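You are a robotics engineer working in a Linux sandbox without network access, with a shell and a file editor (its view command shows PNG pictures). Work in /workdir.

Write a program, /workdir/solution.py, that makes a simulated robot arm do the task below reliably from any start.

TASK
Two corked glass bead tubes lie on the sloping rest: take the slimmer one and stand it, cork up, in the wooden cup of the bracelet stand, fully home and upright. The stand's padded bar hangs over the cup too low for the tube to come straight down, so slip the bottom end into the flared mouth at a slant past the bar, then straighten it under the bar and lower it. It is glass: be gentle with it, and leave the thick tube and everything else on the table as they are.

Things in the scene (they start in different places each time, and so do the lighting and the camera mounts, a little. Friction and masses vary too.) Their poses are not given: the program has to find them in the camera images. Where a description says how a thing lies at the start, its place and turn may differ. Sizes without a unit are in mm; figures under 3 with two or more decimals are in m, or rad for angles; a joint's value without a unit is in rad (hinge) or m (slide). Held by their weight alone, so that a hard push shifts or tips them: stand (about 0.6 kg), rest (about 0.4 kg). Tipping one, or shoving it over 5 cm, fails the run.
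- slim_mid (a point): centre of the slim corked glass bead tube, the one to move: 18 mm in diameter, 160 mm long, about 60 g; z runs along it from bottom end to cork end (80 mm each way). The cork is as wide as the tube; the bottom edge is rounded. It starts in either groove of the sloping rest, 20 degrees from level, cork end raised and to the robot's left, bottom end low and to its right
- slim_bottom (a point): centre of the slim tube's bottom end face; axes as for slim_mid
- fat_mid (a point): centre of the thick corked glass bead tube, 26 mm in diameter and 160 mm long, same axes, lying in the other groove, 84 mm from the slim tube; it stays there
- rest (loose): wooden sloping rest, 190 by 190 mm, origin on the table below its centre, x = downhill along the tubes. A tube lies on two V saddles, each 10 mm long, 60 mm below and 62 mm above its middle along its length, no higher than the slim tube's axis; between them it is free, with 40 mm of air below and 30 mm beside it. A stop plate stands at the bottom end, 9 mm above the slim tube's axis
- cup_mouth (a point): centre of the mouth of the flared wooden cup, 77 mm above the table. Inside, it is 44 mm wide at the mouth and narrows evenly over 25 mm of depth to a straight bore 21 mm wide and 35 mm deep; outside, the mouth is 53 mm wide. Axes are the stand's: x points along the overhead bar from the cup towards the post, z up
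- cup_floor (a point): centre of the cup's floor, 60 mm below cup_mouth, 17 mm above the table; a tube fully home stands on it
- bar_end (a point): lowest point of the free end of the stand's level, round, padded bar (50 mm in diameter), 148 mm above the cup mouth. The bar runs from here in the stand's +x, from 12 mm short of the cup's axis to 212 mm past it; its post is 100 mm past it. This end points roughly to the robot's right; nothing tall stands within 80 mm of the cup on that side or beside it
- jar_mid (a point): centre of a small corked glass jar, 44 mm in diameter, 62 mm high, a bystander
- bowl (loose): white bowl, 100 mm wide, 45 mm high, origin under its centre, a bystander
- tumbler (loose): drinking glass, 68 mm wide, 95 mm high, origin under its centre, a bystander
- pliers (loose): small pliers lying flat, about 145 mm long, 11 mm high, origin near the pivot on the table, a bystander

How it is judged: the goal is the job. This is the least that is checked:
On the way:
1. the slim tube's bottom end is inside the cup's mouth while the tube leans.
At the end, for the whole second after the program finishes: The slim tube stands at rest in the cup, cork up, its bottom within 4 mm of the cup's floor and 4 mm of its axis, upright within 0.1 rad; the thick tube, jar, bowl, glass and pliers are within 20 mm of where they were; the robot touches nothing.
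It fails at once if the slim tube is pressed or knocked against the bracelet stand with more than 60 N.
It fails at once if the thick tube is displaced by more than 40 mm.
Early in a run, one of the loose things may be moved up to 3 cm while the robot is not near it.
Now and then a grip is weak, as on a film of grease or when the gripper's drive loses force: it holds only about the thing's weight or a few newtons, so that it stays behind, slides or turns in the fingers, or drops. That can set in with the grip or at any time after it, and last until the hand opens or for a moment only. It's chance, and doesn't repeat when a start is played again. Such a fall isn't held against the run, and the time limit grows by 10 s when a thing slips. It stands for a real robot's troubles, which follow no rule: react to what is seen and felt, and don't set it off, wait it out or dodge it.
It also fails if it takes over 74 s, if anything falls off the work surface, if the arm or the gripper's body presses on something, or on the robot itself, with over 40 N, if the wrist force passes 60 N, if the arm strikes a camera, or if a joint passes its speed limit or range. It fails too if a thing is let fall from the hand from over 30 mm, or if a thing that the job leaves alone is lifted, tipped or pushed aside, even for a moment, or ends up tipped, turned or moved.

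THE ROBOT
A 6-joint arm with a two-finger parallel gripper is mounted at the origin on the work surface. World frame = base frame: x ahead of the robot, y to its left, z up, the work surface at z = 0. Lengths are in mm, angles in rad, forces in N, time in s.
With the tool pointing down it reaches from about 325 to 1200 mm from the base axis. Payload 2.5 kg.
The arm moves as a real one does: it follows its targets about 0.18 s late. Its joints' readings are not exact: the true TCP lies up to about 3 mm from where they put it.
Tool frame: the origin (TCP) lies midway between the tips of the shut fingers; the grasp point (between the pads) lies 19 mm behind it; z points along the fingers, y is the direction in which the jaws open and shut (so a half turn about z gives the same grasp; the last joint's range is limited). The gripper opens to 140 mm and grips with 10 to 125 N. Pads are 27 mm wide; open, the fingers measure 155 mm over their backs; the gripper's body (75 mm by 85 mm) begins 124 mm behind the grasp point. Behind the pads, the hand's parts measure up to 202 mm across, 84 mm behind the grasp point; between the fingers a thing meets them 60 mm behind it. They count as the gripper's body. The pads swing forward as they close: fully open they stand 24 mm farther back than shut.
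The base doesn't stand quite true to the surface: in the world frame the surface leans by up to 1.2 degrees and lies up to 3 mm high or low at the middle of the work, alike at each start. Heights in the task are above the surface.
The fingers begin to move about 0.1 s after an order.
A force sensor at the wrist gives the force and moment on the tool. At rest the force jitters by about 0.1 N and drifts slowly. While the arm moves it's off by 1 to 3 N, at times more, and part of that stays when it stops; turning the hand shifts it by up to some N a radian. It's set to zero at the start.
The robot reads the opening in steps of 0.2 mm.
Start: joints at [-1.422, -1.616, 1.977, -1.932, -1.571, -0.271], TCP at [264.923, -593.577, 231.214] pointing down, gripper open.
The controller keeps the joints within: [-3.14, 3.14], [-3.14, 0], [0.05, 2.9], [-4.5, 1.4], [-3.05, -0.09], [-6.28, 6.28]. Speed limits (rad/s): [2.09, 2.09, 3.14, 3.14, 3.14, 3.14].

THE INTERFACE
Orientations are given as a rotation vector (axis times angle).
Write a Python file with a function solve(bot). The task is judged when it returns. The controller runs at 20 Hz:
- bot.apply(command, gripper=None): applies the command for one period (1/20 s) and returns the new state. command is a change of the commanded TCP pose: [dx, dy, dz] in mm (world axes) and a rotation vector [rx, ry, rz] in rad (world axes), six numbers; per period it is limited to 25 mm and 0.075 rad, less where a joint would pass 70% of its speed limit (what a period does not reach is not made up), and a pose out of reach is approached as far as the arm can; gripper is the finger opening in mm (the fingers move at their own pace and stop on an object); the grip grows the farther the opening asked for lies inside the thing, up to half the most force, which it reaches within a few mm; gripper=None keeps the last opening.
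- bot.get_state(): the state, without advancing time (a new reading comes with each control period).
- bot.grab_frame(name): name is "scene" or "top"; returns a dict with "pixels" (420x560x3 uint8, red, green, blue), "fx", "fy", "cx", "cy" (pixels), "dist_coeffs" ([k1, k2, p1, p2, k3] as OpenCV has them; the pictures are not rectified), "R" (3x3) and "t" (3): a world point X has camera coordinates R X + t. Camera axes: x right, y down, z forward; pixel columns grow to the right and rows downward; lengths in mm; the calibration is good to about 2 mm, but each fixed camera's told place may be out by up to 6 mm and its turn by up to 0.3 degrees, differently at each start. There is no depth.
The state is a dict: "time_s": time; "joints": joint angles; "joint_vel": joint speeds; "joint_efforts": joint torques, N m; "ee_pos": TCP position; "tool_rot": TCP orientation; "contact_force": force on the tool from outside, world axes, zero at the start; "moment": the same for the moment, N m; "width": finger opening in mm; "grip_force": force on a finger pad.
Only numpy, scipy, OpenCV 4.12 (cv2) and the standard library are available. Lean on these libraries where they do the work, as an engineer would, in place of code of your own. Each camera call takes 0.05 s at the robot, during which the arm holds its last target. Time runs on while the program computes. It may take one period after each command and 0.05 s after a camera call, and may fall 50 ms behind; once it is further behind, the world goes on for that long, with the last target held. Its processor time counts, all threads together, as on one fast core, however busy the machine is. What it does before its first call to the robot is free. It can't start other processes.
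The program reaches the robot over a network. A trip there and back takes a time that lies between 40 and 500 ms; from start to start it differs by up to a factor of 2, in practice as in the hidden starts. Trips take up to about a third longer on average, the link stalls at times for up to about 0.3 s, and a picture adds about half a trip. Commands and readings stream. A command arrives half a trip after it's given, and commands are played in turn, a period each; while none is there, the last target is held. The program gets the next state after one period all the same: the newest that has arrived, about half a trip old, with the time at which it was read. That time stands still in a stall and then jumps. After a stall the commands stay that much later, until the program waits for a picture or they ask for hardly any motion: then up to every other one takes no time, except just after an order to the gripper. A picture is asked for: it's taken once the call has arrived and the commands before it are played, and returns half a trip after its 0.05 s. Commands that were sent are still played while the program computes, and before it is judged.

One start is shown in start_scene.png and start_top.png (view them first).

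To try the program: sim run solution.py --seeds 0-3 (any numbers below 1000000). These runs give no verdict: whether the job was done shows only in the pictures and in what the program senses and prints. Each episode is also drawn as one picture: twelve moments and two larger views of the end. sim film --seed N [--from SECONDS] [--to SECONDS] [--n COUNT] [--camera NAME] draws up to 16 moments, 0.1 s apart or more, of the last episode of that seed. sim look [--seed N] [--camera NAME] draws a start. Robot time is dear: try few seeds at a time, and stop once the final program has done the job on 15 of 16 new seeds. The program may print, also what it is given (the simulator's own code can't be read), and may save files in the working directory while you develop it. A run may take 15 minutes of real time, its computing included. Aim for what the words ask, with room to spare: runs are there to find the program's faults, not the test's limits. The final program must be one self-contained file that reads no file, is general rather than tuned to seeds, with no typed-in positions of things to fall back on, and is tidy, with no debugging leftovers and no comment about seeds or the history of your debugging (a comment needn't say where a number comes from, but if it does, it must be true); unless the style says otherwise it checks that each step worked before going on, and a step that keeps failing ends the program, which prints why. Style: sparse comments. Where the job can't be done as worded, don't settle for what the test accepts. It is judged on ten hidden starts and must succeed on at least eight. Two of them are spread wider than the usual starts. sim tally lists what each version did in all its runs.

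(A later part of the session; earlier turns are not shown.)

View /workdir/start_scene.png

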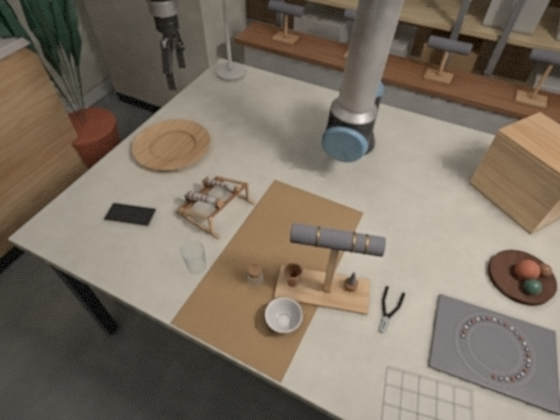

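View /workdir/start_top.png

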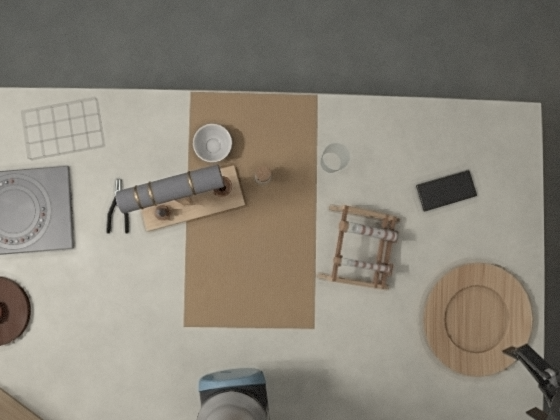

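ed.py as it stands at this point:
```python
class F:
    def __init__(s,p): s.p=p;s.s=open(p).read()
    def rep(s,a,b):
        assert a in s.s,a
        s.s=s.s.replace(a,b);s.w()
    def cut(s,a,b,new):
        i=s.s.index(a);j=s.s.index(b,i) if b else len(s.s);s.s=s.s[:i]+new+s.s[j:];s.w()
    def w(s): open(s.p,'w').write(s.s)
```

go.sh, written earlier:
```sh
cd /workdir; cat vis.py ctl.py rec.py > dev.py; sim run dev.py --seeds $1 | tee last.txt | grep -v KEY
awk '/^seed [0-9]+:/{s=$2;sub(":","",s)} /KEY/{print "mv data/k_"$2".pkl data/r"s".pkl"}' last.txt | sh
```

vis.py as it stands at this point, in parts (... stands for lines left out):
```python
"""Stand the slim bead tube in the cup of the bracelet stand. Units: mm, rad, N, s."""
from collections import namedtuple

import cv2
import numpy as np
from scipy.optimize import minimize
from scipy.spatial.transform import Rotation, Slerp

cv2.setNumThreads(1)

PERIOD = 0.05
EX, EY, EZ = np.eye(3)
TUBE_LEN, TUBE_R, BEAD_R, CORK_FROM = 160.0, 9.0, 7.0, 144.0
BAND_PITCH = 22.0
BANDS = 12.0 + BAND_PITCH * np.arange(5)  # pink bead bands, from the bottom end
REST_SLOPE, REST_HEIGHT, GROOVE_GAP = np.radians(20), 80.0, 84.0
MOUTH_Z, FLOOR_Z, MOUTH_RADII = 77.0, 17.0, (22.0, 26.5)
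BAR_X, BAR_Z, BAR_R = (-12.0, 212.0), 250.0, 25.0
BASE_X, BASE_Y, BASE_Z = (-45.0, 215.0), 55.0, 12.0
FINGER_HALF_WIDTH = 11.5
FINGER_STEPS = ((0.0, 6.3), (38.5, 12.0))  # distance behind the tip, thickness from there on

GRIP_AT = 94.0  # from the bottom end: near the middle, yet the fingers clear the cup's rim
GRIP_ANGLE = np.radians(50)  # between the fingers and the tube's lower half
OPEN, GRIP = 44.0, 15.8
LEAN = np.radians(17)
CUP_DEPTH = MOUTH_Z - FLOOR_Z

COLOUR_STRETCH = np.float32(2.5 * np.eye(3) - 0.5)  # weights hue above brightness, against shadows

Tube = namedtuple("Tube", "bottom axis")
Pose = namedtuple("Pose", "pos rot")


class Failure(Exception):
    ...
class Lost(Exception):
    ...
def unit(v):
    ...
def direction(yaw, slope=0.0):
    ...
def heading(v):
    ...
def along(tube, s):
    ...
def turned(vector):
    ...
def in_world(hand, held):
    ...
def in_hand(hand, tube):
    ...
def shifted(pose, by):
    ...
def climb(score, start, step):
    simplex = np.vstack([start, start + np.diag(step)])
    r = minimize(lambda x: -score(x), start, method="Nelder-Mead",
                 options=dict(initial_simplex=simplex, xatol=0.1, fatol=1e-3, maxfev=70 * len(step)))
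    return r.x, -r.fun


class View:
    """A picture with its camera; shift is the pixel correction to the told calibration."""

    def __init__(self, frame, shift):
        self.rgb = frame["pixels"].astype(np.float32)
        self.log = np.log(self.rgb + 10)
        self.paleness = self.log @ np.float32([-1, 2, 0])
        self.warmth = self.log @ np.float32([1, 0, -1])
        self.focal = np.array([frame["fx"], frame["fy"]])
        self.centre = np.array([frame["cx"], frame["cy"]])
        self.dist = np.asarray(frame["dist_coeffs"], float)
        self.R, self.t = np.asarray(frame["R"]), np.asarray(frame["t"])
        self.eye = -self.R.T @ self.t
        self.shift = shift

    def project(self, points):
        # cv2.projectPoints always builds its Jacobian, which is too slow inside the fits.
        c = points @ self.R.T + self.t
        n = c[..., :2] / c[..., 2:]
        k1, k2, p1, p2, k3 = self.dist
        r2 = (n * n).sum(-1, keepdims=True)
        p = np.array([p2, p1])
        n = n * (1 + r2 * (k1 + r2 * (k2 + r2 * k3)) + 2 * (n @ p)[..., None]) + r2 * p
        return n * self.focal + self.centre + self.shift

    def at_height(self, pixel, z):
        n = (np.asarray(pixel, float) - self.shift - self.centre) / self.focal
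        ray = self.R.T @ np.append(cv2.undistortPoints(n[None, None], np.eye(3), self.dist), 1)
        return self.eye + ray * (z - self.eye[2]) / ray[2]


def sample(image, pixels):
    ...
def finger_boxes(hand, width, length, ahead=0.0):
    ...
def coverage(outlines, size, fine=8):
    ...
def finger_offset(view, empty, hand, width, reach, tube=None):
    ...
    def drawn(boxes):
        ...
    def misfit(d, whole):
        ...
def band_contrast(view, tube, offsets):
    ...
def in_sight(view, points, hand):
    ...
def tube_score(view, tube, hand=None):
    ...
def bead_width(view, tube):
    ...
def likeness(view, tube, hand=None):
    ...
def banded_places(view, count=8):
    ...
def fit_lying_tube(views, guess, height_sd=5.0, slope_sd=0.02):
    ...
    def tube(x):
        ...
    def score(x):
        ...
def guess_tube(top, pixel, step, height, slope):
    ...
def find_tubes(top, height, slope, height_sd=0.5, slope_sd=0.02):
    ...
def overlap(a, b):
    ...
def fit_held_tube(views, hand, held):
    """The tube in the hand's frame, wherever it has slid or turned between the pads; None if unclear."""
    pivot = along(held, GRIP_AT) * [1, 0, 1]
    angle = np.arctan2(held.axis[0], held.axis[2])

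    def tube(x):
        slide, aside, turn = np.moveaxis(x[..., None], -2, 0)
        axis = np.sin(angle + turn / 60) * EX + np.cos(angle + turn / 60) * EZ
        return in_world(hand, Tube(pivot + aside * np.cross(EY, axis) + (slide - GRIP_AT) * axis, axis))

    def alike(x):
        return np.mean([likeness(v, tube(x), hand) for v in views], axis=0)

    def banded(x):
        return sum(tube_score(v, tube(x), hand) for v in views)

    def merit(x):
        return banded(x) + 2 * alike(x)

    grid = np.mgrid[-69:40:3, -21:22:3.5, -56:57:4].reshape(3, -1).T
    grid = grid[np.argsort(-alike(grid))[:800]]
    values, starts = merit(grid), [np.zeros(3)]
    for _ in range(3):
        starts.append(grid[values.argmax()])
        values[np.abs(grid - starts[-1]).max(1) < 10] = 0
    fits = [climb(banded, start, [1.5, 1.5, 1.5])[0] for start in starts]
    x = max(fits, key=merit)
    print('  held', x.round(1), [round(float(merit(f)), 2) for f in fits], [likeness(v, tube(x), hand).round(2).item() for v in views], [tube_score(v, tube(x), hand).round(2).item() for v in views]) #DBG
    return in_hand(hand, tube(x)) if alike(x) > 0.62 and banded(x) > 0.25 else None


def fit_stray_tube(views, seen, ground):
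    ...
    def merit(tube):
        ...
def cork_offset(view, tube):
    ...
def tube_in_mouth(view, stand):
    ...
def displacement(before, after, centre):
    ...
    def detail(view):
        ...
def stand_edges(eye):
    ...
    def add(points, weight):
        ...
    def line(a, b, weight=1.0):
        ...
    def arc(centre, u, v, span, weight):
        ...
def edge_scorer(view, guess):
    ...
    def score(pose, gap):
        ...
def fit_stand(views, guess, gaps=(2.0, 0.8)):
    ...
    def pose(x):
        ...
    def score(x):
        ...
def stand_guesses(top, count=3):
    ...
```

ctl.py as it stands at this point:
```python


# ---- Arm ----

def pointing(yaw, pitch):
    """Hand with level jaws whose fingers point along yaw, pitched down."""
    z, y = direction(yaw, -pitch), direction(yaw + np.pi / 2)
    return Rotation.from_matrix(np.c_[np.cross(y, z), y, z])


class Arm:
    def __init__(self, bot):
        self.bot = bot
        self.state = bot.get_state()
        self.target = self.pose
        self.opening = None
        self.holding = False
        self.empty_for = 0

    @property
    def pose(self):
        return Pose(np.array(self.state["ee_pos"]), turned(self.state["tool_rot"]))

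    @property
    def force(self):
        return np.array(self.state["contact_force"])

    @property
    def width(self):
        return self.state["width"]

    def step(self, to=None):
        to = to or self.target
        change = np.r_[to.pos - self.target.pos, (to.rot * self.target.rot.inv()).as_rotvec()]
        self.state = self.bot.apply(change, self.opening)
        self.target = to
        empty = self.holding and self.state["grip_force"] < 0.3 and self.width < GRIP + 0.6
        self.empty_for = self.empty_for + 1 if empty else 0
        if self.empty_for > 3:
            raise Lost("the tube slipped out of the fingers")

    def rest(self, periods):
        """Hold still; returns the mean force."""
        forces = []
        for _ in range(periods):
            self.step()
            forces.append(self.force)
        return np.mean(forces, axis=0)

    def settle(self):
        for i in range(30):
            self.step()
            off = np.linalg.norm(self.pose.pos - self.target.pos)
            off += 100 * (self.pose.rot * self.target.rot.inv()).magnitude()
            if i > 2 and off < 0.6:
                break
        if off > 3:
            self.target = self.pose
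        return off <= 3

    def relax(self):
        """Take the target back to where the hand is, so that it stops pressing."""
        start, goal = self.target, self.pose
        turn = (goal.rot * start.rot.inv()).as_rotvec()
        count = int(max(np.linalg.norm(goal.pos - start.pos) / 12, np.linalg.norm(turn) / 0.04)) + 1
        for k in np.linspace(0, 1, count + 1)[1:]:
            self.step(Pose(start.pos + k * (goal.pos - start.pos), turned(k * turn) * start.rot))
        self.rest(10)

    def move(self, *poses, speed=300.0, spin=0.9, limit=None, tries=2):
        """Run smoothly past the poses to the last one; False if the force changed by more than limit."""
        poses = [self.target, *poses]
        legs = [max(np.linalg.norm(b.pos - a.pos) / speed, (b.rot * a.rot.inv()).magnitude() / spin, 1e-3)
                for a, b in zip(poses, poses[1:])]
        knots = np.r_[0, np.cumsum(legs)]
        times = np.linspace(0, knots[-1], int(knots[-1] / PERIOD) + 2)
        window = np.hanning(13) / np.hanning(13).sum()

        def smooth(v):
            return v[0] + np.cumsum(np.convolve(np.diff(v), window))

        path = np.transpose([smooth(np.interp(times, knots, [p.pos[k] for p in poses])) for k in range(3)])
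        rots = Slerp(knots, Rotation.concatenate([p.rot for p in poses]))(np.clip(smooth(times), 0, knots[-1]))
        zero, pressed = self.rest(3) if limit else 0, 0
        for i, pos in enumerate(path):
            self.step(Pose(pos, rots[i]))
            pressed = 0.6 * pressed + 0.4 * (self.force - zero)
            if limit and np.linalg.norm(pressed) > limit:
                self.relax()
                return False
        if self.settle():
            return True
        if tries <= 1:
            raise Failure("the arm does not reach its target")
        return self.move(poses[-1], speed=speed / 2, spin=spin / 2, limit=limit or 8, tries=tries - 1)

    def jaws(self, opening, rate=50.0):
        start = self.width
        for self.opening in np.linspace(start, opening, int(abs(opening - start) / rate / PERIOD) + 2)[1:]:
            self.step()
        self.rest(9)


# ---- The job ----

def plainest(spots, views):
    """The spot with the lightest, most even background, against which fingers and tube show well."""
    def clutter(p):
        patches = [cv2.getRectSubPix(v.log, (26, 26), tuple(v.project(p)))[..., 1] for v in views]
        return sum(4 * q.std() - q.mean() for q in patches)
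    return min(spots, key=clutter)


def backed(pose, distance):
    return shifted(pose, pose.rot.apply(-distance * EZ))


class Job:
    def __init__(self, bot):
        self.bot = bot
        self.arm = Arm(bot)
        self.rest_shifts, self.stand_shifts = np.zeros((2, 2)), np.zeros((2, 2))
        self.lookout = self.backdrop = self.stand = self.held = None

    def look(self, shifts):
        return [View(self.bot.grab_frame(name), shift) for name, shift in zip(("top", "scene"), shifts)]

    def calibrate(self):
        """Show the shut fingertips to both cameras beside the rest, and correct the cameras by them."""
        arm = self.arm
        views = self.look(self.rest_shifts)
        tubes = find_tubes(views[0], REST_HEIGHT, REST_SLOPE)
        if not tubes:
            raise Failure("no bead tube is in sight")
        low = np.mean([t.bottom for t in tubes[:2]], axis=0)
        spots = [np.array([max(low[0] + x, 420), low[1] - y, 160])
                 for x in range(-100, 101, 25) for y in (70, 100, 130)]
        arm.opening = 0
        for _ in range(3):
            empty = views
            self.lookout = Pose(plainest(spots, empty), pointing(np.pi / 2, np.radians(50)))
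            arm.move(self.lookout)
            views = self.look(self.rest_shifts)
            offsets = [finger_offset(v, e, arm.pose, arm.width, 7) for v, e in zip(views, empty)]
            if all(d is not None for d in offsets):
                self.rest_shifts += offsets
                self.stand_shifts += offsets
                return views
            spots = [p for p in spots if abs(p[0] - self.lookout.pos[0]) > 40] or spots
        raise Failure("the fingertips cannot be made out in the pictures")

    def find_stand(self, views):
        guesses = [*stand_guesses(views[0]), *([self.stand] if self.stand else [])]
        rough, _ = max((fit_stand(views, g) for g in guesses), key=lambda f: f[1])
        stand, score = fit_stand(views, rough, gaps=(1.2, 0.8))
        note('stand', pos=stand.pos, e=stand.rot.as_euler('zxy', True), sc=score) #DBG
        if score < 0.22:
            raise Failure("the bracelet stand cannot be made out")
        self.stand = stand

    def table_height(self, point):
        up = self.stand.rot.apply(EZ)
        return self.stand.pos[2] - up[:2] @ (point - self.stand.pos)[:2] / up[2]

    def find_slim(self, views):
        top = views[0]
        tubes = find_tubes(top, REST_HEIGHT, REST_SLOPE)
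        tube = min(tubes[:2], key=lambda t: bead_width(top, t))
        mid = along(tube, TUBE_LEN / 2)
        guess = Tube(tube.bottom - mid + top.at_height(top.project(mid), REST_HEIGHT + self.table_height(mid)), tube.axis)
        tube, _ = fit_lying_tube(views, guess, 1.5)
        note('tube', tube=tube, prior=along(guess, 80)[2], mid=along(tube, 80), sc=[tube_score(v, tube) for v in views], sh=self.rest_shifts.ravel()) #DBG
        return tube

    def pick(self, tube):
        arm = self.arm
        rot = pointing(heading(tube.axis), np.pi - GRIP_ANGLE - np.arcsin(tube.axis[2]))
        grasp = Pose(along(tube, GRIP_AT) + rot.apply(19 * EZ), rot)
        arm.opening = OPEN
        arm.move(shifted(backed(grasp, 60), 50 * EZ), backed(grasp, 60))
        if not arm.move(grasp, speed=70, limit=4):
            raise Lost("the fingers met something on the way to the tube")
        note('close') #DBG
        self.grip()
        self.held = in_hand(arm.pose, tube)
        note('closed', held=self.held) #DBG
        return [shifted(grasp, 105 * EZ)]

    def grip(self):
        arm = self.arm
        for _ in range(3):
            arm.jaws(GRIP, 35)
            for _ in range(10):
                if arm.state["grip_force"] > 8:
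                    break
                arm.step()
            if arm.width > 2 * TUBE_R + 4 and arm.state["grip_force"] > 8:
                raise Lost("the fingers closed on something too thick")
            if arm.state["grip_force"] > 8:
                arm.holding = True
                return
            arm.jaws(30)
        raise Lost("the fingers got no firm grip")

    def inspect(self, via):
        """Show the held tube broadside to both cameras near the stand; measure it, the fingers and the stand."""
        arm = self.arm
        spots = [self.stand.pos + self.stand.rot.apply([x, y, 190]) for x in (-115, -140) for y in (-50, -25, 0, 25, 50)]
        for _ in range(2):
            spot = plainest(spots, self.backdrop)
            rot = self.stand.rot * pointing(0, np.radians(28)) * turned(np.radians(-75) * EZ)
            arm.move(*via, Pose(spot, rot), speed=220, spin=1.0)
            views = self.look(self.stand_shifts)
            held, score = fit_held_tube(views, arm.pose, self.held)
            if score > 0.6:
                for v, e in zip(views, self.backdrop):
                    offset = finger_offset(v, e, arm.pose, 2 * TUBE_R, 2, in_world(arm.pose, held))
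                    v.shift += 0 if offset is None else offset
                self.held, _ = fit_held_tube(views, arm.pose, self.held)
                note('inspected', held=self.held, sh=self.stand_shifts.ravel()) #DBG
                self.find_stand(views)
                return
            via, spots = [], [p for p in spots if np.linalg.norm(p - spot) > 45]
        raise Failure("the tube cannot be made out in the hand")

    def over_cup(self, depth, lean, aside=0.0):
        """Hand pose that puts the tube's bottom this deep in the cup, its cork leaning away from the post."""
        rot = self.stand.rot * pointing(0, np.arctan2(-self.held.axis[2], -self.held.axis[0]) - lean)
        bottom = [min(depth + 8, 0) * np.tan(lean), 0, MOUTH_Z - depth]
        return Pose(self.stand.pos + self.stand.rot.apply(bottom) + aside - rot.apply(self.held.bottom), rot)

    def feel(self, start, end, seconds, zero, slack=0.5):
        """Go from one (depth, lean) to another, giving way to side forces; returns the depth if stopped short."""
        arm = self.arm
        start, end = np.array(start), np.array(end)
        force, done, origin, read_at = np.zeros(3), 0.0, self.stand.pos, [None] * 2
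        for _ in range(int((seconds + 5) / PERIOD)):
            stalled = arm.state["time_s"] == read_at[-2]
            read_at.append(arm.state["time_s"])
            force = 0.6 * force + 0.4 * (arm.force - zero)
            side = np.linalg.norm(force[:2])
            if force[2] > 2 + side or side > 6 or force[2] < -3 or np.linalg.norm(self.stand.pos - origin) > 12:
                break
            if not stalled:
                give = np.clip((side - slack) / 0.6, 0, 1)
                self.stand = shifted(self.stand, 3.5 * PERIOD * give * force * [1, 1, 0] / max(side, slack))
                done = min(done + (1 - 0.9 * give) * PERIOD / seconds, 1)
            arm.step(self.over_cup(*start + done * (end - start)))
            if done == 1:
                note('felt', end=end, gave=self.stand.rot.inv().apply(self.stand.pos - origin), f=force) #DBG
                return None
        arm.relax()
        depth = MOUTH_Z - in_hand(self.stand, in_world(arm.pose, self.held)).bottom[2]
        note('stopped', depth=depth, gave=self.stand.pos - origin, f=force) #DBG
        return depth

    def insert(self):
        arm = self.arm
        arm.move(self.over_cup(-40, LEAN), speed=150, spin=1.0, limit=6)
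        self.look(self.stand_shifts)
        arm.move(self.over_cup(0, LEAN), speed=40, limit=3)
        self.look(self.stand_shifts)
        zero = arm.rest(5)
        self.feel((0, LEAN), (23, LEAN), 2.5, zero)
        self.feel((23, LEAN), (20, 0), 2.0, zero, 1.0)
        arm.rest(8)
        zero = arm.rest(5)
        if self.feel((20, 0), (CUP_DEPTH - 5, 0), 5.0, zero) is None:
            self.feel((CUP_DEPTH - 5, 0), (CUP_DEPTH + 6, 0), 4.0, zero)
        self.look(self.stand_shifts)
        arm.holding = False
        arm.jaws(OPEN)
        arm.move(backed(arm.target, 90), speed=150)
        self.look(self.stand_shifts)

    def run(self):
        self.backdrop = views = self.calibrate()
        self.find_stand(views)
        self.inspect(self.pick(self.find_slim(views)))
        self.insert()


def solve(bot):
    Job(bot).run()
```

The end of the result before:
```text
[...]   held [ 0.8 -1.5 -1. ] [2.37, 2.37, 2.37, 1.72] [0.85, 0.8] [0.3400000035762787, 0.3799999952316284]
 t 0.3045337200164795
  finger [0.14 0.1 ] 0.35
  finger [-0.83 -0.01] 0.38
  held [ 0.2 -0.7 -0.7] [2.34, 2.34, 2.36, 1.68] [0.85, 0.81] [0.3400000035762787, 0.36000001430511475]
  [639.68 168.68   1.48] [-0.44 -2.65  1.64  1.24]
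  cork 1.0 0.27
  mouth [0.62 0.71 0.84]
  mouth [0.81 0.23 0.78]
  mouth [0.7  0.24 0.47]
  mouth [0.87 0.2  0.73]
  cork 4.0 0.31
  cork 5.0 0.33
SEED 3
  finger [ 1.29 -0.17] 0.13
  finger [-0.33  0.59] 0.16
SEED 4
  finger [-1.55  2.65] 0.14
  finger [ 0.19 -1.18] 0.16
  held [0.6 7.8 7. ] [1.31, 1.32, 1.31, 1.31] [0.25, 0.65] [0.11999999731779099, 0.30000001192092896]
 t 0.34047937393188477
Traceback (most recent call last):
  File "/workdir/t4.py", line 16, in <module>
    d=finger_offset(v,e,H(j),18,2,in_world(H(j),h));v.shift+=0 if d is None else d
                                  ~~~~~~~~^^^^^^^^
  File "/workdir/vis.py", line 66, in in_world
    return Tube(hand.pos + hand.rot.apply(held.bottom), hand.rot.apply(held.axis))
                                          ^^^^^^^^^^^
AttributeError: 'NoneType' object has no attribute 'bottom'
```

```bash
cd /workdir; export OMP_NUM_THREADS=1; cat > t5.py <<'E'
from vis import *
import pickle
np.set_printoptions(precision=2,suppress=True,linewidth=170)
L=pickle.load(open('old/r4.pkl','rb'));N={n[0]:n[3] for n in L['notes']};Fr=L['frames'];h=Tube(*N['closed']['held']);r=[]
for j in(2,3):
  for k,sh in enumerate(([-1.55,2.65],[.19,-1.18])):
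    v=View(Fr[2*j+k][1],np.array(sh));s=Fr[2*j+k][2];H=Pose(s['ee_pos'],turned(s['tool_rot']));t=in_world(H,h);p=v.project(along(t,80))
    o=np.clip(cv2.resize(cv2.getRectSubPix(v.rgb,(80,60),tuple(p)),(800,600),interpolation=cv2.INTER_CUBIC)*1.2,0,255).astype('uint8')
    for q in v.project(np.vstack([along(t,np.r_[0,BANDS,160]),*finger_boxes(H,18,38.5)])): cv2.circle(o,tuple(((q-p)*10+[399.5,299.5]).round().astype(int).tolist()),2,(0,255,0),-1)
    r.append(o);print(band_contrast(v,t,np.linspace(-6,6,3))[0].T,likeness(v,t,H))
    finger_offset(v,View(Fr[2+k][1],np.array(sh)),H,18,3,t)
cv2.imwrite('a.png',np.vstack([np.hstack(r[:2]),np.hstack(r[2:])])[...,::-1])
E
python3 t5.py
```

View /workdir/a.png

```text
[[ 0.29  0.27  0.2   0.11  0.09]
 [-0.18  0.   -0.12  0.31  0.26]
 [-0.04  0.15 -0.    0.39 -0.91]] 0.4921931941560204
  finger [ 2.24 -0.85] 0.27
[[ 0.26  0.25  0.2  -0.03  0.36]
 [ 0.34  0.39  0.35 -0.19 -0.05]
 [ 0.12  0.26  0.19 -0.11  0.07]] 0.8087791458855385
  finger [-0.31 -0.31] 0.33
[[ 0.34  0.43  0.35  0.15  0.19]
 [-0.11 -0.14 -0.16  0.35  0.22]
 [ 0.06 -0.04 -0.02  0.25 -0.67]] 0.5407819967167532
  finger [ 2.14 -1.3 ] 0.44
[[ 0.21  0.26  0.2  -0.03  0.27]
 [ 0.31  0.39  0.36 -0.2   0.06]
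 [ 0.18  0.22  0.16 -0.08  0.09]] 0.811736149999297
  finger [ 0.28 -0.12] 0.22
```

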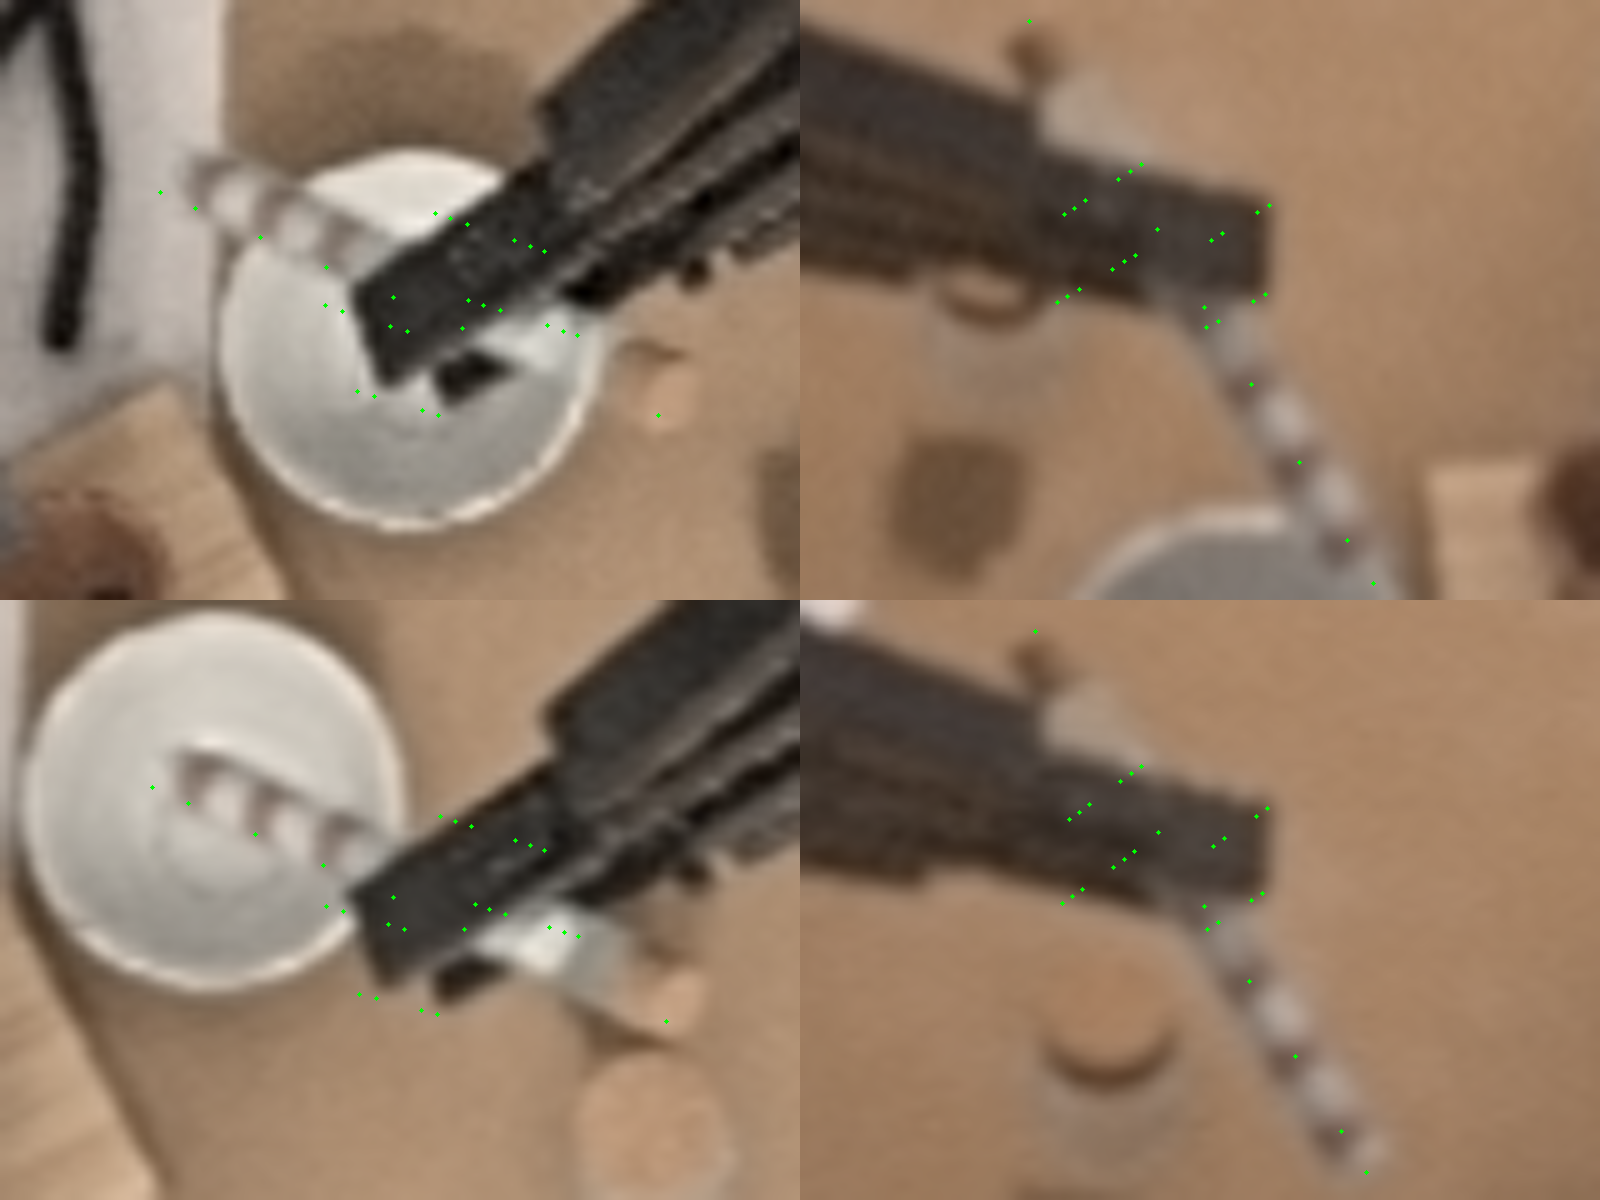

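```bash
cd /workdir; python3 - <<'E'
from ed import F
f=F('vis.py')
f.rep("7.0, 144.0","7.0, 146.0")
f.rep("OPEN, GRIP = 44.0, 15.8","OPEN, GRIP, FIRM = 44.0, 15.8, 8.0")
f.rep('''class View:
    """A picture with its camera; shift is the pixel correction to the told calibration."""

    def __init__(self, frame, shift):''','''class Correction:
    """Shift, scale and turn in the picture that bring a camera's told calibration into line with the arm."""

    def __init__(self):
        self.anchor, self.shift, self.matrix = np.zeros(2), np.zeros(2), np.eye(2)

    def apply(self, pixels):
        return (pixels - self.anchor) @ self.matrix + self.anchor + self.shift

    def undo(self, pixels):
        return (pixels - self.anchor - self.shift) @ np.linalg.inv(self.matrix) + self.anchor

    def pin(self, pixel, offset):
        self.anchor, self.shift = pixel, offset

    def stretch(self, pixel, offset):
        """Move pixel by offset while the pinned point stays."""
        z = complex(*(pixel + offset - self.anchor - self.shift)) / complex(*(self.undo(pixel) - self.anchor))
        self.matrix = np.array([[z.real, z.imag], [-z.imag, z.real]])


class View:
    def __init__(self, frame, correction):''')
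f.rep("        self.shift = shift\n","        self.correction = correction\n")
f.rep("return n * self.focal + self.centre + self.shift","return self.correction.apply(n * self.focal + self.centre)")
f.rep("(np.asarray(pixel, float) - self.shift - self.centre)","(self.correction.undo(pixel) - self.centre)")
f.rep("[tube_score(v, tube(x), hand).round(2).item() for v in views]","np.array([tube_score(v, tube(x), hand) for v in views])")
f.rep("CUP_DEPTH = MOUTH_Z - FLOOR_Z\n","""CUP_DEPTH = MOUTH_Z - FLOOR_Z
THROAT_DEPTH, UPRIGHT_DEPTH = 23.0, 20.0  # just short of the bore; deep enough for the cork to pass under the bar
""")
f.rep("\nGRIP_AT =","""HAND_BOXES = np.array([(14, 30, 0, 65), (20, 80, 65, 145), (40, 45, 140, 260), (75, 75, 260, 480)])  # half x, half y, from, to

GRIP_AT =""")
c=F('ctl.py')
c.cut("# ---- The job",None,'''# ---- The job ----

def backed(pose, distance):
    return shifted(pose, pose.rot.apply(-distance * EZ))


def clutter(view, point, size):
    return cv2.getRectSubPix(view.log, (size, size), tuple(view.project(point))).std(axis=(0, 1)).mean()


def clearance(hand, obstacles):
    """Least gap between the hand and spheres given as rows of x, y, z, radius."""
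    x, y, z = hand.rot.inv().apply(obstacles[:, :3] - hand.pos).T[..., None]
    half_x, half_y, front, back = HAND_BOXES.T
    outside = np.maximum([np.abs(x) - half_x, np.abs(y) - half_y, np.maximum(z + front, -z - back)], 0)
    return (np.linalg.norm(outside, axis=0) - obstacles[:, 3:]).min()


def rods(pose, *parts):
    return np.vstack([np.c_[pose.pos + pose.rot.apply(np.linspace(a, b, 20)), np.full(20, r)] for a, b, r in parts])


def laid_along(held, tube):
    """Hand pose, from above, that puts the held tube where tube is."""
    rot = pointing(heading(tube.axis), np.arccos(held.axis[2]) - np.arcsin(tube.axis[2]))
    return Pose(tube.bottom - rot.apply(held.bottom), rot)


class Job:
    def __init__(self, bot):
        self.bot = bot
        self.arm = Arm(bot)
        self.corrections = {"top": Correction(), "scene": Correction()}
        self.lookout = self.backdrop = self.stand = self.fat = self.groove = self.held = None

    def view(self, name):
        return View(self.bot.grab_frame(name), self.corrections[name])

    def look(self):
        return [self.view(name) for name in self.corrections]

    def calibrate(self):
        """Show the shut fingertips to both cameras beside the rest, and correct the cameras by them."""
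        arm = self.arm
        empty = self.look()
        tubes = find_tubes(empty[0], REST_HEIGHT, REST_SLOPE)
        if not tubes:
            raise Failure("no bead tube is in sight")
        low = np.mean([t.bottom for t in tubes[:2]], axis=0)
        spots = [np.array([max(low[0] + x, 430), max(low[1] - y, -520), 160])
                 for x in range(-100, 101, 25) for y in (60, 90, 120)]
        arm.opening = 0
        for _ in range(3):
            spot = min(spots, key=lambda p: sum(clutter(v, p, 28) for v in empty))
            self.lookout = Pose(spot, pointing(np.pi / 2, np.radians(50)))
            arm.move(self.lookout)
            views = self.look()
            offsets = [finger_offset(v, e, arm.pose, arm.width, 8) for v, e in zip(views, empty)]
            if all(d is not None for d in offsets):
                for view, offset in zip(views, offsets):
                    view.correction.pin(view.project(spot), offset)
                return views
            spots = [p for p in spots if abs(p[0] - spot[0]) > 40] or spots
        raise Failure("the fingertips cannot be made out in the pictures")

    def find_stand(self, views):
        guesses = [*stand_guesses(views[0]), *([self.stand] if self.stand else [])]
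        rough, _ = max((fit_stand(views, g) for g in guesses), key=lambda f: f[1])
        stand, score = max((fit_stand(views, shifted(rough, rough.rot.apply(x * EX)), gaps=(1.2, 0.8))
                            for x in (-3, 0, 3)), key=lambda f: f[1])
        note('stand', pos=stand.pos, e=stand.rot.as_euler('zxy', True), sc=score) #DBG
        if score < 0.22 or abs(stand.pos[2]) > 20:
            raise Failure("the bracelet stand cannot be made out")
        self.stand = stand

    def table_height(self, point):
        up = self.stand.rot.apply(EZ)
        return self.stand.pos[2] - up[:2] @ (point - self.stand.pos)[:2] / up[2]

    def obstacles(self):
        rest = Pose((along(self.fat, 80) + along(self.groove, 80)) / 2, pointing(heading(self.fat.axis), -REST_SLOPE))
        frame = [((22, y, -85), (22, y, 75), 8) for y in (-89, 89)] + [((16, -89, z), (16, 89, z), 9) for z in (-80, -60, 62)]
        stand = [((0, 0, BAR_Z), (200, 0, BAR_Z), 28), ((100, 0, 0), (100, 0, BAR_Z), 16),
                 ((0, 0, 20), (0, 0, 65), 27), ((160, 0, 20), (160, 0, 65), 22)]
        fat = np.c_[along(self.fat, np.linspace(0, TUBE_LEN, 20)), np.full(20, 13)]
        return np.vstack([rods(rest, *frame), rods(self.stand, *stand), fat])

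    def find_slim(self, views):
        """The slim tube, and whether it lies in its groove."""
        top = views[0]

        def on_rest(tube):
            mid = along(tube, TUBE_LEN / 2)
            lift = top.at_height(top.project(mid), REST_HEIGHT + self.table_height(mid)) - mid
            return fit_lying_tube(views, Tube(tube.bottom + lift, tube.axis), 1.8)[0]

        def beside(tube, fat):
            gap = along(tube, BANDS[2]) - along(fat, BANDS[2])
            ahead = direction(heading(fat.axis))
            return (tube.axis @ fat.axis > np.cos(0.08) and abs(gap @ ahead) < 14
                    and abs(abs(gap @ np.cross(EZ, ahead)) - GROOVE_GAP) < 5)

        tubes = find_tubes(top, REST_HEIGHT, REST_SLOPE)
        for slim, fat in permutations(tubes, 2):
            if beside(slim, fat) and bead_width(top, slim) < bead_width(top, fat):
                self.groove, self.fat = on_rest(slim), on_rest(fat)
                note('tube', tube=self.groove, prior=80 + self.table_height(along(slim, 80)), mid=along(self.groove, 80), yaw=np.degrees(heading(slim.axis)), sc=[tube_score(v, self.groove) for v in views], w=[bead_width(top, t) for t in (slim, fat)]) #DBG
                return self.groove, True
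        if self.groove is None:
            raise Lost("the two tubes on the rest cannot be made out")
        strays = [fit_stray_tube(views, t, self.table_height(along(t, TUBE_LEN / 2)))
                  for t in tubes + find_tubes(top, TUBE_R, 0.0)
                  if bead_width(top, t) < 18 and np.linalg.norm(
                      top.project(along(t, BANDS[2])) - top.project(along(self.fat, BANDS[2]))) > 5]
        if not strays:
            raise Lost("the slim tube is nowhere in sight")
        tube = max(strays, key=lambda f: f[1])[0]
        note('stray', mid=along(tube, 80), axis=tube.axis, sc=[f[1] for f in strays], ground=self.table_height(along(tube, 80))) #DBG
        return tube, False

    def grip(self, tube):
        arm = self.arm
        for _ in range(2):
            arm.jaws(GRIP, 35)
            for _ in range(10):
                if arm.state["grip_force"] > FIRM:
                    if arm.width > 2 * TUBE_R + 4:
                        raise Lost("the fingers closed on something too thick")
                    arm.holding, self.held = True, in_hand(arm.pose, tube)
                    note('closed', held=self.held, f=arm.force, g=arm.state['grip_force']) #DBG
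                    return
                arm.step()
            arm.jaws(30)
        raise Lost("the fingers got no firm grip")

    def pick(self, check_place):
        """Grip the tube in its groove, the hand tilted so that it will pass under the bar."""
        arm, tube = self.arm, self.groove
        rot = pointing(heading(tube.axis), np.pi - GRIP_ANGLE - np.arcsin(tube.axis[2]))
        grasp = Pose(along(tube, GRIP_AT) + rot.apply(19 * EZ), rot)
        hover = backed(grasp, 65)
        arm.opening = OPEN
        if check_place:
            arm.move(shifted(hover, 50 * EZ), hover)
            if displacement(self.backdrop, self.look(), (along(tube, 70) + along(self.fat, 70)) / 2 - 15 * EZ) > 2.5:
                raise Lost("the rest has moved")
        else:
            arm.move(backed(arm.target, 50), hover)
        if not arm.move(grasp, speed=70, limit=4):
            raise Lost("the fingers met something on the way to the tube")
        self.grip(tube)

    def pick_stray(self, tube):
        """Pick a fallen tube up from above and bring it over the rest."""
        arm, obstacles = self.arm, self.obstacles()
        options = []
        for s, tilt in product(range(50, 111, 10), (-15, 0, 15, 30)):
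            pose = Pose(along(tube, s), pointing(heading(tube.axis), np.radians(90 + tilt) - np.arcsin(tube.axis[2])))
            room = min(clearance(backed(pose, d), obstacles) for d in (-8, 30, 60))
            options.append((min(room, 15) - abs(s - 80) / 10 - abs(tilt) / 5, room, pose))
        _, room, grasp = max(options, key=lambda o: o[0])
        if room < 0:
            raise Failure("the fallen tube lies where the hand cannot get at it")
        hover = backed(grasp, max(60, 170 - grasp.pos[2]))
        # Half the turn is made on the way, so that the wrist unwinds the way it wound up.
        turn = (heading(tube.axis) + np.pi / 2) % (2 * np.pi) - np.pi
        between = Pose(along(self.groove, 80) + 120 * EZ, pointing(np.pi / 2 + turn / 2, np.pi / 2))
        route = [between, hover]
        if min(clearance(Pose(p, hover.rot), obstacles) for p in np.linspace(between.pos, hover.pos, 12)) < 0:
            route = [Pose(np.append(p.pos[:2], BAR_Z + 80), p.rot) for p in route] + [hover]
        arm.opening = 36
        arm.move(*route, backed(grasp, 45), spin=1.2)
        if not arm.move(backed(grasp, 12), speed=60, limit=4) or not arm.move(grasp, speed=20, limit=2):
            raise Lost("the fingers met something on the way to the fallen tube")
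        if not arm.move(backed(grasp, -14), speed=5, limit=1.5):
            arm.move(backed(arm.target, 2.5))
        self.grip(tube)
        if not arm.move(backed(grasp, 45), speed=80, limit=6):
            raise Lost("the fallen tube is caught on something")
        return route[::-1]

    def put_back(self, via):
        """Lay the held tube in its groove again, to be gripped afresh."""
        arm = self.arm
        place = laid_along(self.held, Tube(along(self.groove, 4), self.groove.axis))
        if clearance(place, self.obstacles()) < 0:
            raise Failure("the tube sits in the fingers so that it fits neither the cup nor the rest")
        arm.move(*via, shifted(place, 100 * EZ), shifted(place, 20 * EZ), speed=220, spin=1.2)
        arm.move(place, speed=14, limit=1.5)
        note('put back', left=arm.pose.pos - place.pos) #DBG
        self.release()

    def release(self):
        self.arm.holding = False
        self.arm.jaws(OPEN - 6)

    def inspect(self, via=()):
        """Show the held tube broadside to both cameras near the stand; measure fingers, tube and stand."""
        arm, (top, scene) = self.arm, self.backdrop
        rot = self.stand.rot * pointing(0, np.radians(28)) * turned(np.radians(-75) * EZ)
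        spots = [self.stand.pos + self.stand.rot.apply([x, y, 175]) for x in (-105, -130) for y in range(-50, 101, 25)]
        for _ in range(3):
            spot = min(spots, key=lambda p: 2 * clutter(top, p * [1, 1, 0], 56) + clutter(scene, p, 30))
            arm.move(*via, Pose(spot, rot), speed=220, spin=1.0)
            views, hand, held = self.look(), arm.pose, self.held
            for reach in (4, 2):
                offsets = [finger_offset(v, e, hand, 2 * TUBE_R, reach, in_world(hand, held))
                           for v, e in zip(views, self.backdrop)]
                for view, offset in zip(views, offsets):
                    if offset is not None:
                        view.correction.stretch(view.project(spot), offset)
                expected, held = held, fit_held_tube(views, hand, held)
                if held is None or slip(expected, held) < 6:
                    break
            if held is not None:
                self.held = held
                note('inspected', held=held, c=tuple(vars(c) for c in self.corrections.values())) #DBG
                self.find_stand(views)
                return
            via, spots = (), [p for p in spots if np.linalg.norm(p - spot) > 45] or spots
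        raise Failure("the tube cannot be made out in the hand")

    def over_cup(self, depth, lean):
        """Hand pose that puts the tube's bottom this deep in the cup, its cork leaning away from the post."""
        rot = self.stand.rot * pointing(0, np.arctan2(-self.held.axis[2], -self.held.axis[0]) - lean)
        bottom = [min(depth + 8, 0) * np.tan(lean), 0, MOUTH_Z - depth]
        return Pose(self.stand.pos + self.stand.rot.apply(bottom) - rot.apply(self.held.bottom), rot)

    def hold_fits_cup(self):
        """Whether, holding the tube as it does, the hand clears bar, rim and table."""
        edges = rods(self.stand, ((BAR_X[0], 0, BAR_Z - BAR_R), (BAR_X[0], 0, BAR_Z + BAR_R), 0),
                     ((-26, 0, MOUTH_Z), (26, 0, MOUTH_Z), 0))
        poses = [self.over_cup(*p) for p in ((-35, LEAN), (UPRIGHT_DEPTH, 0), (CUP_DEPTH - 6, 0))]
        return poses[0].rot.apply(EZ)[2] < -0.15 and min(clearance(p, edges) for p in poses) > 2

    def feel(self, start, end, seconds, zero, slack=0.5):
        """Go from one (depth, lean) to another, giving way to side forces; False if stopped short."""
        arm = self.arm
        start, end = np.array(start), np.array(end)
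        force, done, origin, read_at = np.zeros(3), 0.0, self.stand.pos, [None] * 2
        for _ in range(int((seconds + 5) / PERIOD)):
            link_stalled = arm.state["time_s"] == read_at[-2]
            read_at.append(arm.state["time_s"])
            force = 0.6 * force + 0.4 * (arm.force - zero)
            side = np.linalg.norm(force[:2])
            if force[2] > 2 + side or force[2] < -3 or side > 6 or np.linalg.norm(self.stand.pos - origin) > 9:
                break
            if not link_stalled:
                give = np.clip((side - slack) / 0.6, 0, 1)
                self.stand = shifted(self.stand, 3.5 * PERIOD * give * force * [1, 1, 0] / max(side, slack))
                done = min(done + (1 - 0.9 * give) * PERIOD / seconds, 1)
            arm.step(self.over_cup(*start + done * (end - start)))
            if done == 1:
                note('felt', end=end, gave=self.stand.rot.inv().apply(self.stand.pos - origin), f=force) #DBG
                return True
        arm.relax()
        note('stopped', depth=self.depth(), gave=self.stand.pos - origin, f=force) #DBG
        return False

    def depth(self):
        return MOUTH_Z - in_hand(self.stand, in_world(self.arm.pose, self.held)).bottom[2]

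    def enter(self, use_eyes):
        """Slip the bottom end into the mouth at a slant and straighten the tube under the bar."""
        arm = self.arm
        if not arm.move(self.over_cup(-35, LEAN), speed=150, spin=1.0, limit=7):
            return False
        if use_eyes and abs(cork_offset(self.view("scene"), in_world(arm.pose, self.held))) > 9:
            return False
        if (arm.move(self.over_cup(0, LEAN), speed=35, limit=3)
                and (not use_eyes or tube_in_mouth(self.view("scene"), self.stand))):
            zero = arm.rest(5)
            if self.feel((0, LEAN), (THROAT_DEPTH, LEAN), 2.5, zero):
                if self.feel((THROAT_DEPTH, LEAN), (UPRIGHT_DEPTH, 0), 2.0, zero, slack=1.0):
                    return True
                arm.move(self.over_cup(UPRIGHT_DEPTH - 4, LEAN), spin=0.2, limit=8)
        arm.move(self.over_cup(-55, LEAN), speed=60, limit=8)
        return False

    def is_home(self):
        scene = self.view("scene")
        home = in_world(self.stand, Tube(FLOOR_Z * EZ, EZ))
        return abs(cork_offset(scene, home)) < 13 and (self.arm.holding or tube_in_mouth(scene, self.stand))

    def lower(self):
        """Lower the upright tube until it meets the cup's floor."""
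        arm, start, near = self.arm, UPRIGHT_DEPTH, CUP_DEPTH - 4
        for _ in range(3):
            arm.rest(8)
            zero = arm.rest(5)
            if self.feel((start, 0), (near, 0), (near - start) / 7, zero):
                self.feel((near, 0), (CUP_DEPTH + 6, 0), 4.5, zero)
            if self.depth() > near - 3 or self.is_home():
                return
            start = max(self.depth() - 5, UPRIGHT_DEPTH - 2)
            arm.move(self.over_cup(start, 0), speed=15, limit=10)
        raise Failure("the tube does not go down into the cup")

    def withdraw(self):
        self.release()
        self.arm.move(backed(self.arm.target, 80), speed=150, limit=10)

    def attempt(self):
        arm = self.arm
        self.find_stand(self.backdrop)
        tube, in_groove = self.find_slim(self.backdrop)
        if not in_groove:
            self.put_back(self.pick_stray(tube))
        self.pick(check_place=in_groove)
        self.inspect([shifted(arm.target, 100 * EZ)])
        use_eyes = True
        for _ in range(4):
            if not self.hold_fits_cup():
                print("The tube has shifted too far in the fingers; gripping it afresh.")
                self.put_back([])
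                self.pick(check_place=False)
                self.inspect([shifted(arm.target, 100 * EZ)])
            elif self.enter(use_eyes):
                self.lower()
                return
            else:
                print("The tube is not entering the cup as planned; measuring again.")
                before = self.held
                self.inspect()
                use_eyes = slip(before, self.held) > 4
        raise Failure("the tube does not go into the cup's mouth")

    def run(self):
        arm = self.arm
        self.backdrop = self.calibrate()
        for _ in range(4):
            try:
                self.attempt()
                trouble = "the tube is not seen standing in the cup"
            except Lost as lost:
                trouble = str(lost)
                note('lost', why=trouble, at=arm.pose.pos) #DBG
            self.withdraw()
            if self.is_home():
                return
            print(f"Looking again: {trouble}.")
            lift = max(190 - arm.target.pos[2], 0) * EZ
            arm.move(shifted(arm.target, lift), shifted(self.lookout, 30 * EZ), speed=350, spin=1.1)
            self.backdrop = self.look()
        raise Failure(trouble)


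def solve(bot):
    try:
        Job(bot).run()
        print("The slim tube stands in the cup.")
    except Failure as failure:
        print(f"Stopped: {failure}.")
''')
c.rep("def laid_along",'''def slip(a, b):
    return np.linalg.norm(along(a, [0, TUBE_LEN]) - along(b, [0, TUBE_LEN]), axis=1).max()


def laid_along''')
f.rep("from collections import namedtuple\n","from collections import namedtuple\nfrom itertools import permutations, product\n")
E
bash go.sh 1,3,5,6,7
```

```text
seed 1: ran (39.37 s, 2.18 s of it while the program computed)
  peaks (forces smoothed over 0.04 s; joint_speed as a share of its limit): {'wrist_N': 12.91, 'joint_speed': 0.32}
  printed:
      finger [-5.15  1.76] 0.12
      finger [0.75 1.98] 0.19
    3.0 stand pos=[654.78 206.12 -16.25] e=[124.58   0.45  -0.35] sc=0.32
    3.0 tube tube=.. prior=58.3 mid=[ 478.1  -349.89   60.46] yaw=85.81 sc=[0.5  0.07] w=[12.5 19.5]
      displ (1.5833439826965332, (20, 20))
    10.9 closed held=.. f=[ 0.07 -0.37  1.64] g=30.83
      finger [1.39 0.5 ] 0.33
      finger [-0.74 -0.83] 0.29
      held [  8.5 -14.9   0.4] [2.27, 2.25, 1.74, 1.61] [0.82, 0.77] [0.37 0.3 ]
      finger [ 0.01 -0.17] 0.2
      finger [0.09 0.39] 0.25
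      held [0.5 0.6 0.1] [2.26, 2.26, 1.74, 1.62] [0.82, 0.77] [0.37 0.3 ]
    14.8 inspected held=.. c=..
    14.8 stand pos=[668.81 208.23   0.46] e=[124.27   0.53  -0.47] sc=0.42
      cork 0.0 0.37
      mouth [0.55 0.2  0.96]
    24.3 felt end=[23.   0.3] gave=[0. 0. 0.] f=[-0.05 -0.1   0.1 ]
    26.3 felt end=[20.  0.] gave=[0. 0. 0.] f=[ 0.25 -0.31 -0.08]
    32.6 felt end=[56.  0.] gave=[-1.49 -0.97 -0.01] f=[-0.12  0.12 -0.16]
    35.1 stopped depth=59.14 gave=[0. 0. 0.] f=[-0.59 -0.26  3.73]
      cork 8.0 0.31
      mouth [0.38 0.2  0.76]
    The slim tube stands in the cup.
seed 3: ran (38.18 s, 2.73 s of it while the program computed)
  peaks (forces smoothed over 0.04 s; joint_speed as a share of its limit): {'wrist_N': 11.55, 'joint_speed': 0.32}
  printed:
      finger [ 1.26 -0.36] 0.11
      finger [-0.25  0.59] 0.16
    3.0 stand pos=[568.84 160.77  -2.  ] e=[111.39   0.7   -0.85] sc=0.35
    3.0 tube tube=.. prior=72.76 mid=[ 603.49 -310.86   74.27] yaw=88.88 sc=[0.55 0.19] w=[13. 21.]
      displ (1.1657118797302246, (20, 20))
    10.6 closed held=.. f=[-0.62  0.01  1.67] g=26.28
      finger [-0.06  0.24] 0.21
      finger [0.08 0.08] 0.22
      held [ 1.3 -5.  -0.8] [2.2, 2.2, 2.2, 1.54] [0.82, 0.82] [0.33 0.24]
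      finger [-0.03  0.06] 0.2
      finger [0.1  0.06] 0.24
      held [0.  0.  0.3] [2.2, 2.2, 1.56, 1.55] [0.82, 0.81] [0.33 0.24]
    14.2 inspected held=.. c=..
    14.2 stand pos=[569.79 160.03  -0.13] e=[111.39   0.67  -0.82] sc=0.34
      cork 0.0 0.22
      mouth [0.56 0.21 0.8 ]
    23.4 felt end=[23.   0.3] gave=[0. 0. 0.] f=[0.47 0.01 0.18]
    25.4 felt end=[20.  0.] gave=[0. 0. 0.] f=[ 0.35 -0.15  0.12]
    31.3 felt end=[56.  0.] gave=[-0.04  0.    0.  ] f=[ 0.21 -0.16  0.46]
    34.0 stopped depth=60.16 gave=[0. 0. 0.] f=[-0.32 -0.43  2.89]
      cork 1.0 0.24
      mouth [0.53 0.17 0.82]
    The slim tube stands in the cup.
seed 5: ran (39.88 s, 2.75 s of it while the program computed)
  peaks (forces smoothed over 0.04 s; joint_speed as a share of its limit): {'wrist_N': 12.71, 'joint_speed': 0.36}
  printed:
      finger [-1.15  0.93] 0.13
      finger [-0.93 -0.44] 0.11
    3.8 stand pos=[614.64  97.13   0.51] e=[96.77  0.72 -0.74] sc=0.42
    3.8 tube tube=.. prior=76.49 mid=[ 582.2  -190.07   78.32] yaw=89.3 sc=[0.58 0.26] w=[13.5 21.5]
      displ (1.3362276554107666, (20, 20))
    11.7 closed held=.. f=[-0.37  1.38  3.02] g=24.72
      finger [ 0.64 -0.45] 0.22
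      finger [0.17 0.08] 0.43
      held [-0.5  0.1  1. ] [2.31, 2.31, 2.3, 1.75] [0.81, 0.73] [0.36 0.4 ]
    15.1 inspected held=.. c=..
    15.1 stand pos=[587.54 110.38  -0.02] e=[96.93  0.74 -0.64] sc=0.43
      cork -2.0 0.22
      mouth [0.67 0.22 0.86]
    24.3 felt end=[23.   0.3] gave=[0.02 0.12 0.  ] f=[-0.35  0.01 -0.13]
    26.3 felt end=[20.  0.] gave=[0. 0. 0.] f=[-0.33  0.38  0.02]
    32.5 felt end=[56.  0.] gave=[-1.55 -0.37  0.01] f=[ 0.04 -0.1   0.09]
    35.5 stopped depth=60.39 gave=[0. 0. 0.] f=[-0.51  0.    3.69]
      cork 3.0 0.3
      mouth [0.68 0.28 1.09]
    The slim tube stands in the cup.
seed 6: ran (38.42 s, 2.81 s of it while the program computed)
  peaks (forces smoothed over 0.04 s; joint_speed as a share of its limit): {'wrist_N': 10.92, 'joint_speed': 0.4}
  printed:
      finger [0.3  0.47] 0.11
      finger [-1.    0.71] 0.14
    3.2 stand pos=[443.58 181.24  -5.78] e=[104.77   0.46  -0.77] sc=0.42
    3.2 tube tube=.. prior=73.24 mid=[ 575.12 -161.81   74.29] yaw=86.21 sc=[0.48 0.18] w=[13.5 22. ]
      displ (1.4565083980560303, (20, 20))
    10.9 closed held=.. f=[0.25 0.94 2.5 ] g=26.42
      finger [0.35 0.76] 0.34
      finger [-0.03  0.03] 0.29
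      held [ 1.1 -4.3  0.3] [1.88, 1.91, 1.93, 1.51] [0.82, 0.64] [0.31 0.15]
    14.5 inspected held=.. c=..
    14.5 stand pos=[469.1  179.2   -2.55] e=[104.54   0.6   -0.71] sc=0.38
      cork 2.0 0.26
      mouth [0.49 0.21 0.57]
    23.6 felt end=[23.   0.3] gave=[0. 0. 0.] f=[-0.11 -0.03  0.19]
    25.7 felt end=[20.  0.] gave=[0. 0. 0.] f=[ 0.13 -0.05 -0.27]
    31.9 felt end=[56.  0.] gave=[-1.58 -0.57  0.  ] f=[-0.25  0.09 -0.03]
    34.3 stopped depth=59.48 gave=[0. 0. 0.] f=[-0.27  0.17  2.85]
      cork 1.0 0.17
      mouth [0.47 0.22 0.45]
    The slim tube stands in the cup.
seed 7: ran (37.95 s, 2.86 s of it while the program computed)
  peaks (forces smoothed over 0.04 s; joint_speed as a share of its limit): {'wrist_N': 10.65, 'joint_speed': 0.32}
  printed:
      finger [0.29 0.27] 0.13
      finger [ 2.16 -1.19] 0.17
    3.6 stand pos=[477.3  199.52  -5.28] e=[99.49  0.59 -1.22] sc=0.39
    3.6 tube tube=.. prior=70.42 mid=[ 433.91 -128.05   72.03] yaw=112.61 sc=[0.58 0.4 ] w=[13.5 22. ]
      displ (1.7838289737701416, (20, 20))
    11.2 closed held=.. f=[-1.33  1.4   3.53] g=26.7
      finger [0.45 0.77] 0.2
      finger [-0.49 -0.05] 0.18
      held [-1.6 -3.5 -5.6] [2.15, 2.15, 2.15, 1.54] [0.79, 0.76] [0.33 0.27]
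      finger [-0.02  0.08] 0.18
      finger [ 0.03 -0.01] 0.18
      held [ 0.1 -0.2  0.1] [2.15, 2.15, 1.59, 1.59] [0.79, 0.76] [0.33 0.27]
    14.5 inspected held=.. c=..
    14.5 stand pos=[462.92 193.38  -3.08] e=[99.44  0.64 -0.49] sc=0.36
      cork -3.0 0.19
      mouth [0.59 0.25 0.6 ]
    23.4 felt end=[23.   0.3] gave=[0. 0. 0.] f=[-0.08  0.07 -0.27]
    25.4 felt end=[20.  0.] gave=[0. 0. 0.] f=[0.23 0.02 0.12]
    31.8 felt end=[56.  0.] gave=[-2.03 -0.56  0.01] f=[-0.1   0.04  0.13]
    33.9 stopped depth=58.83 gave=[0. 0. 0.] f=[-0.16 -0.02  2.25]
      cork 4.0 0.17
      mouth [0.65 0.21 0.54]
    The slim tube stands in the cup.
seed 1 drawn, picture: /workdir/pics/film_20_1.png
seed 3 drawn, picture: /workdir/pics/film_20_3.png
seed 5 drawn, picture: /workdir/pics/film_20_5.png
seed 6 drawn, picture: /workdir/pics/film_20_6.png
seed 7 drawn, picture: /workdir/pics/film_20_7.png
5 run
```

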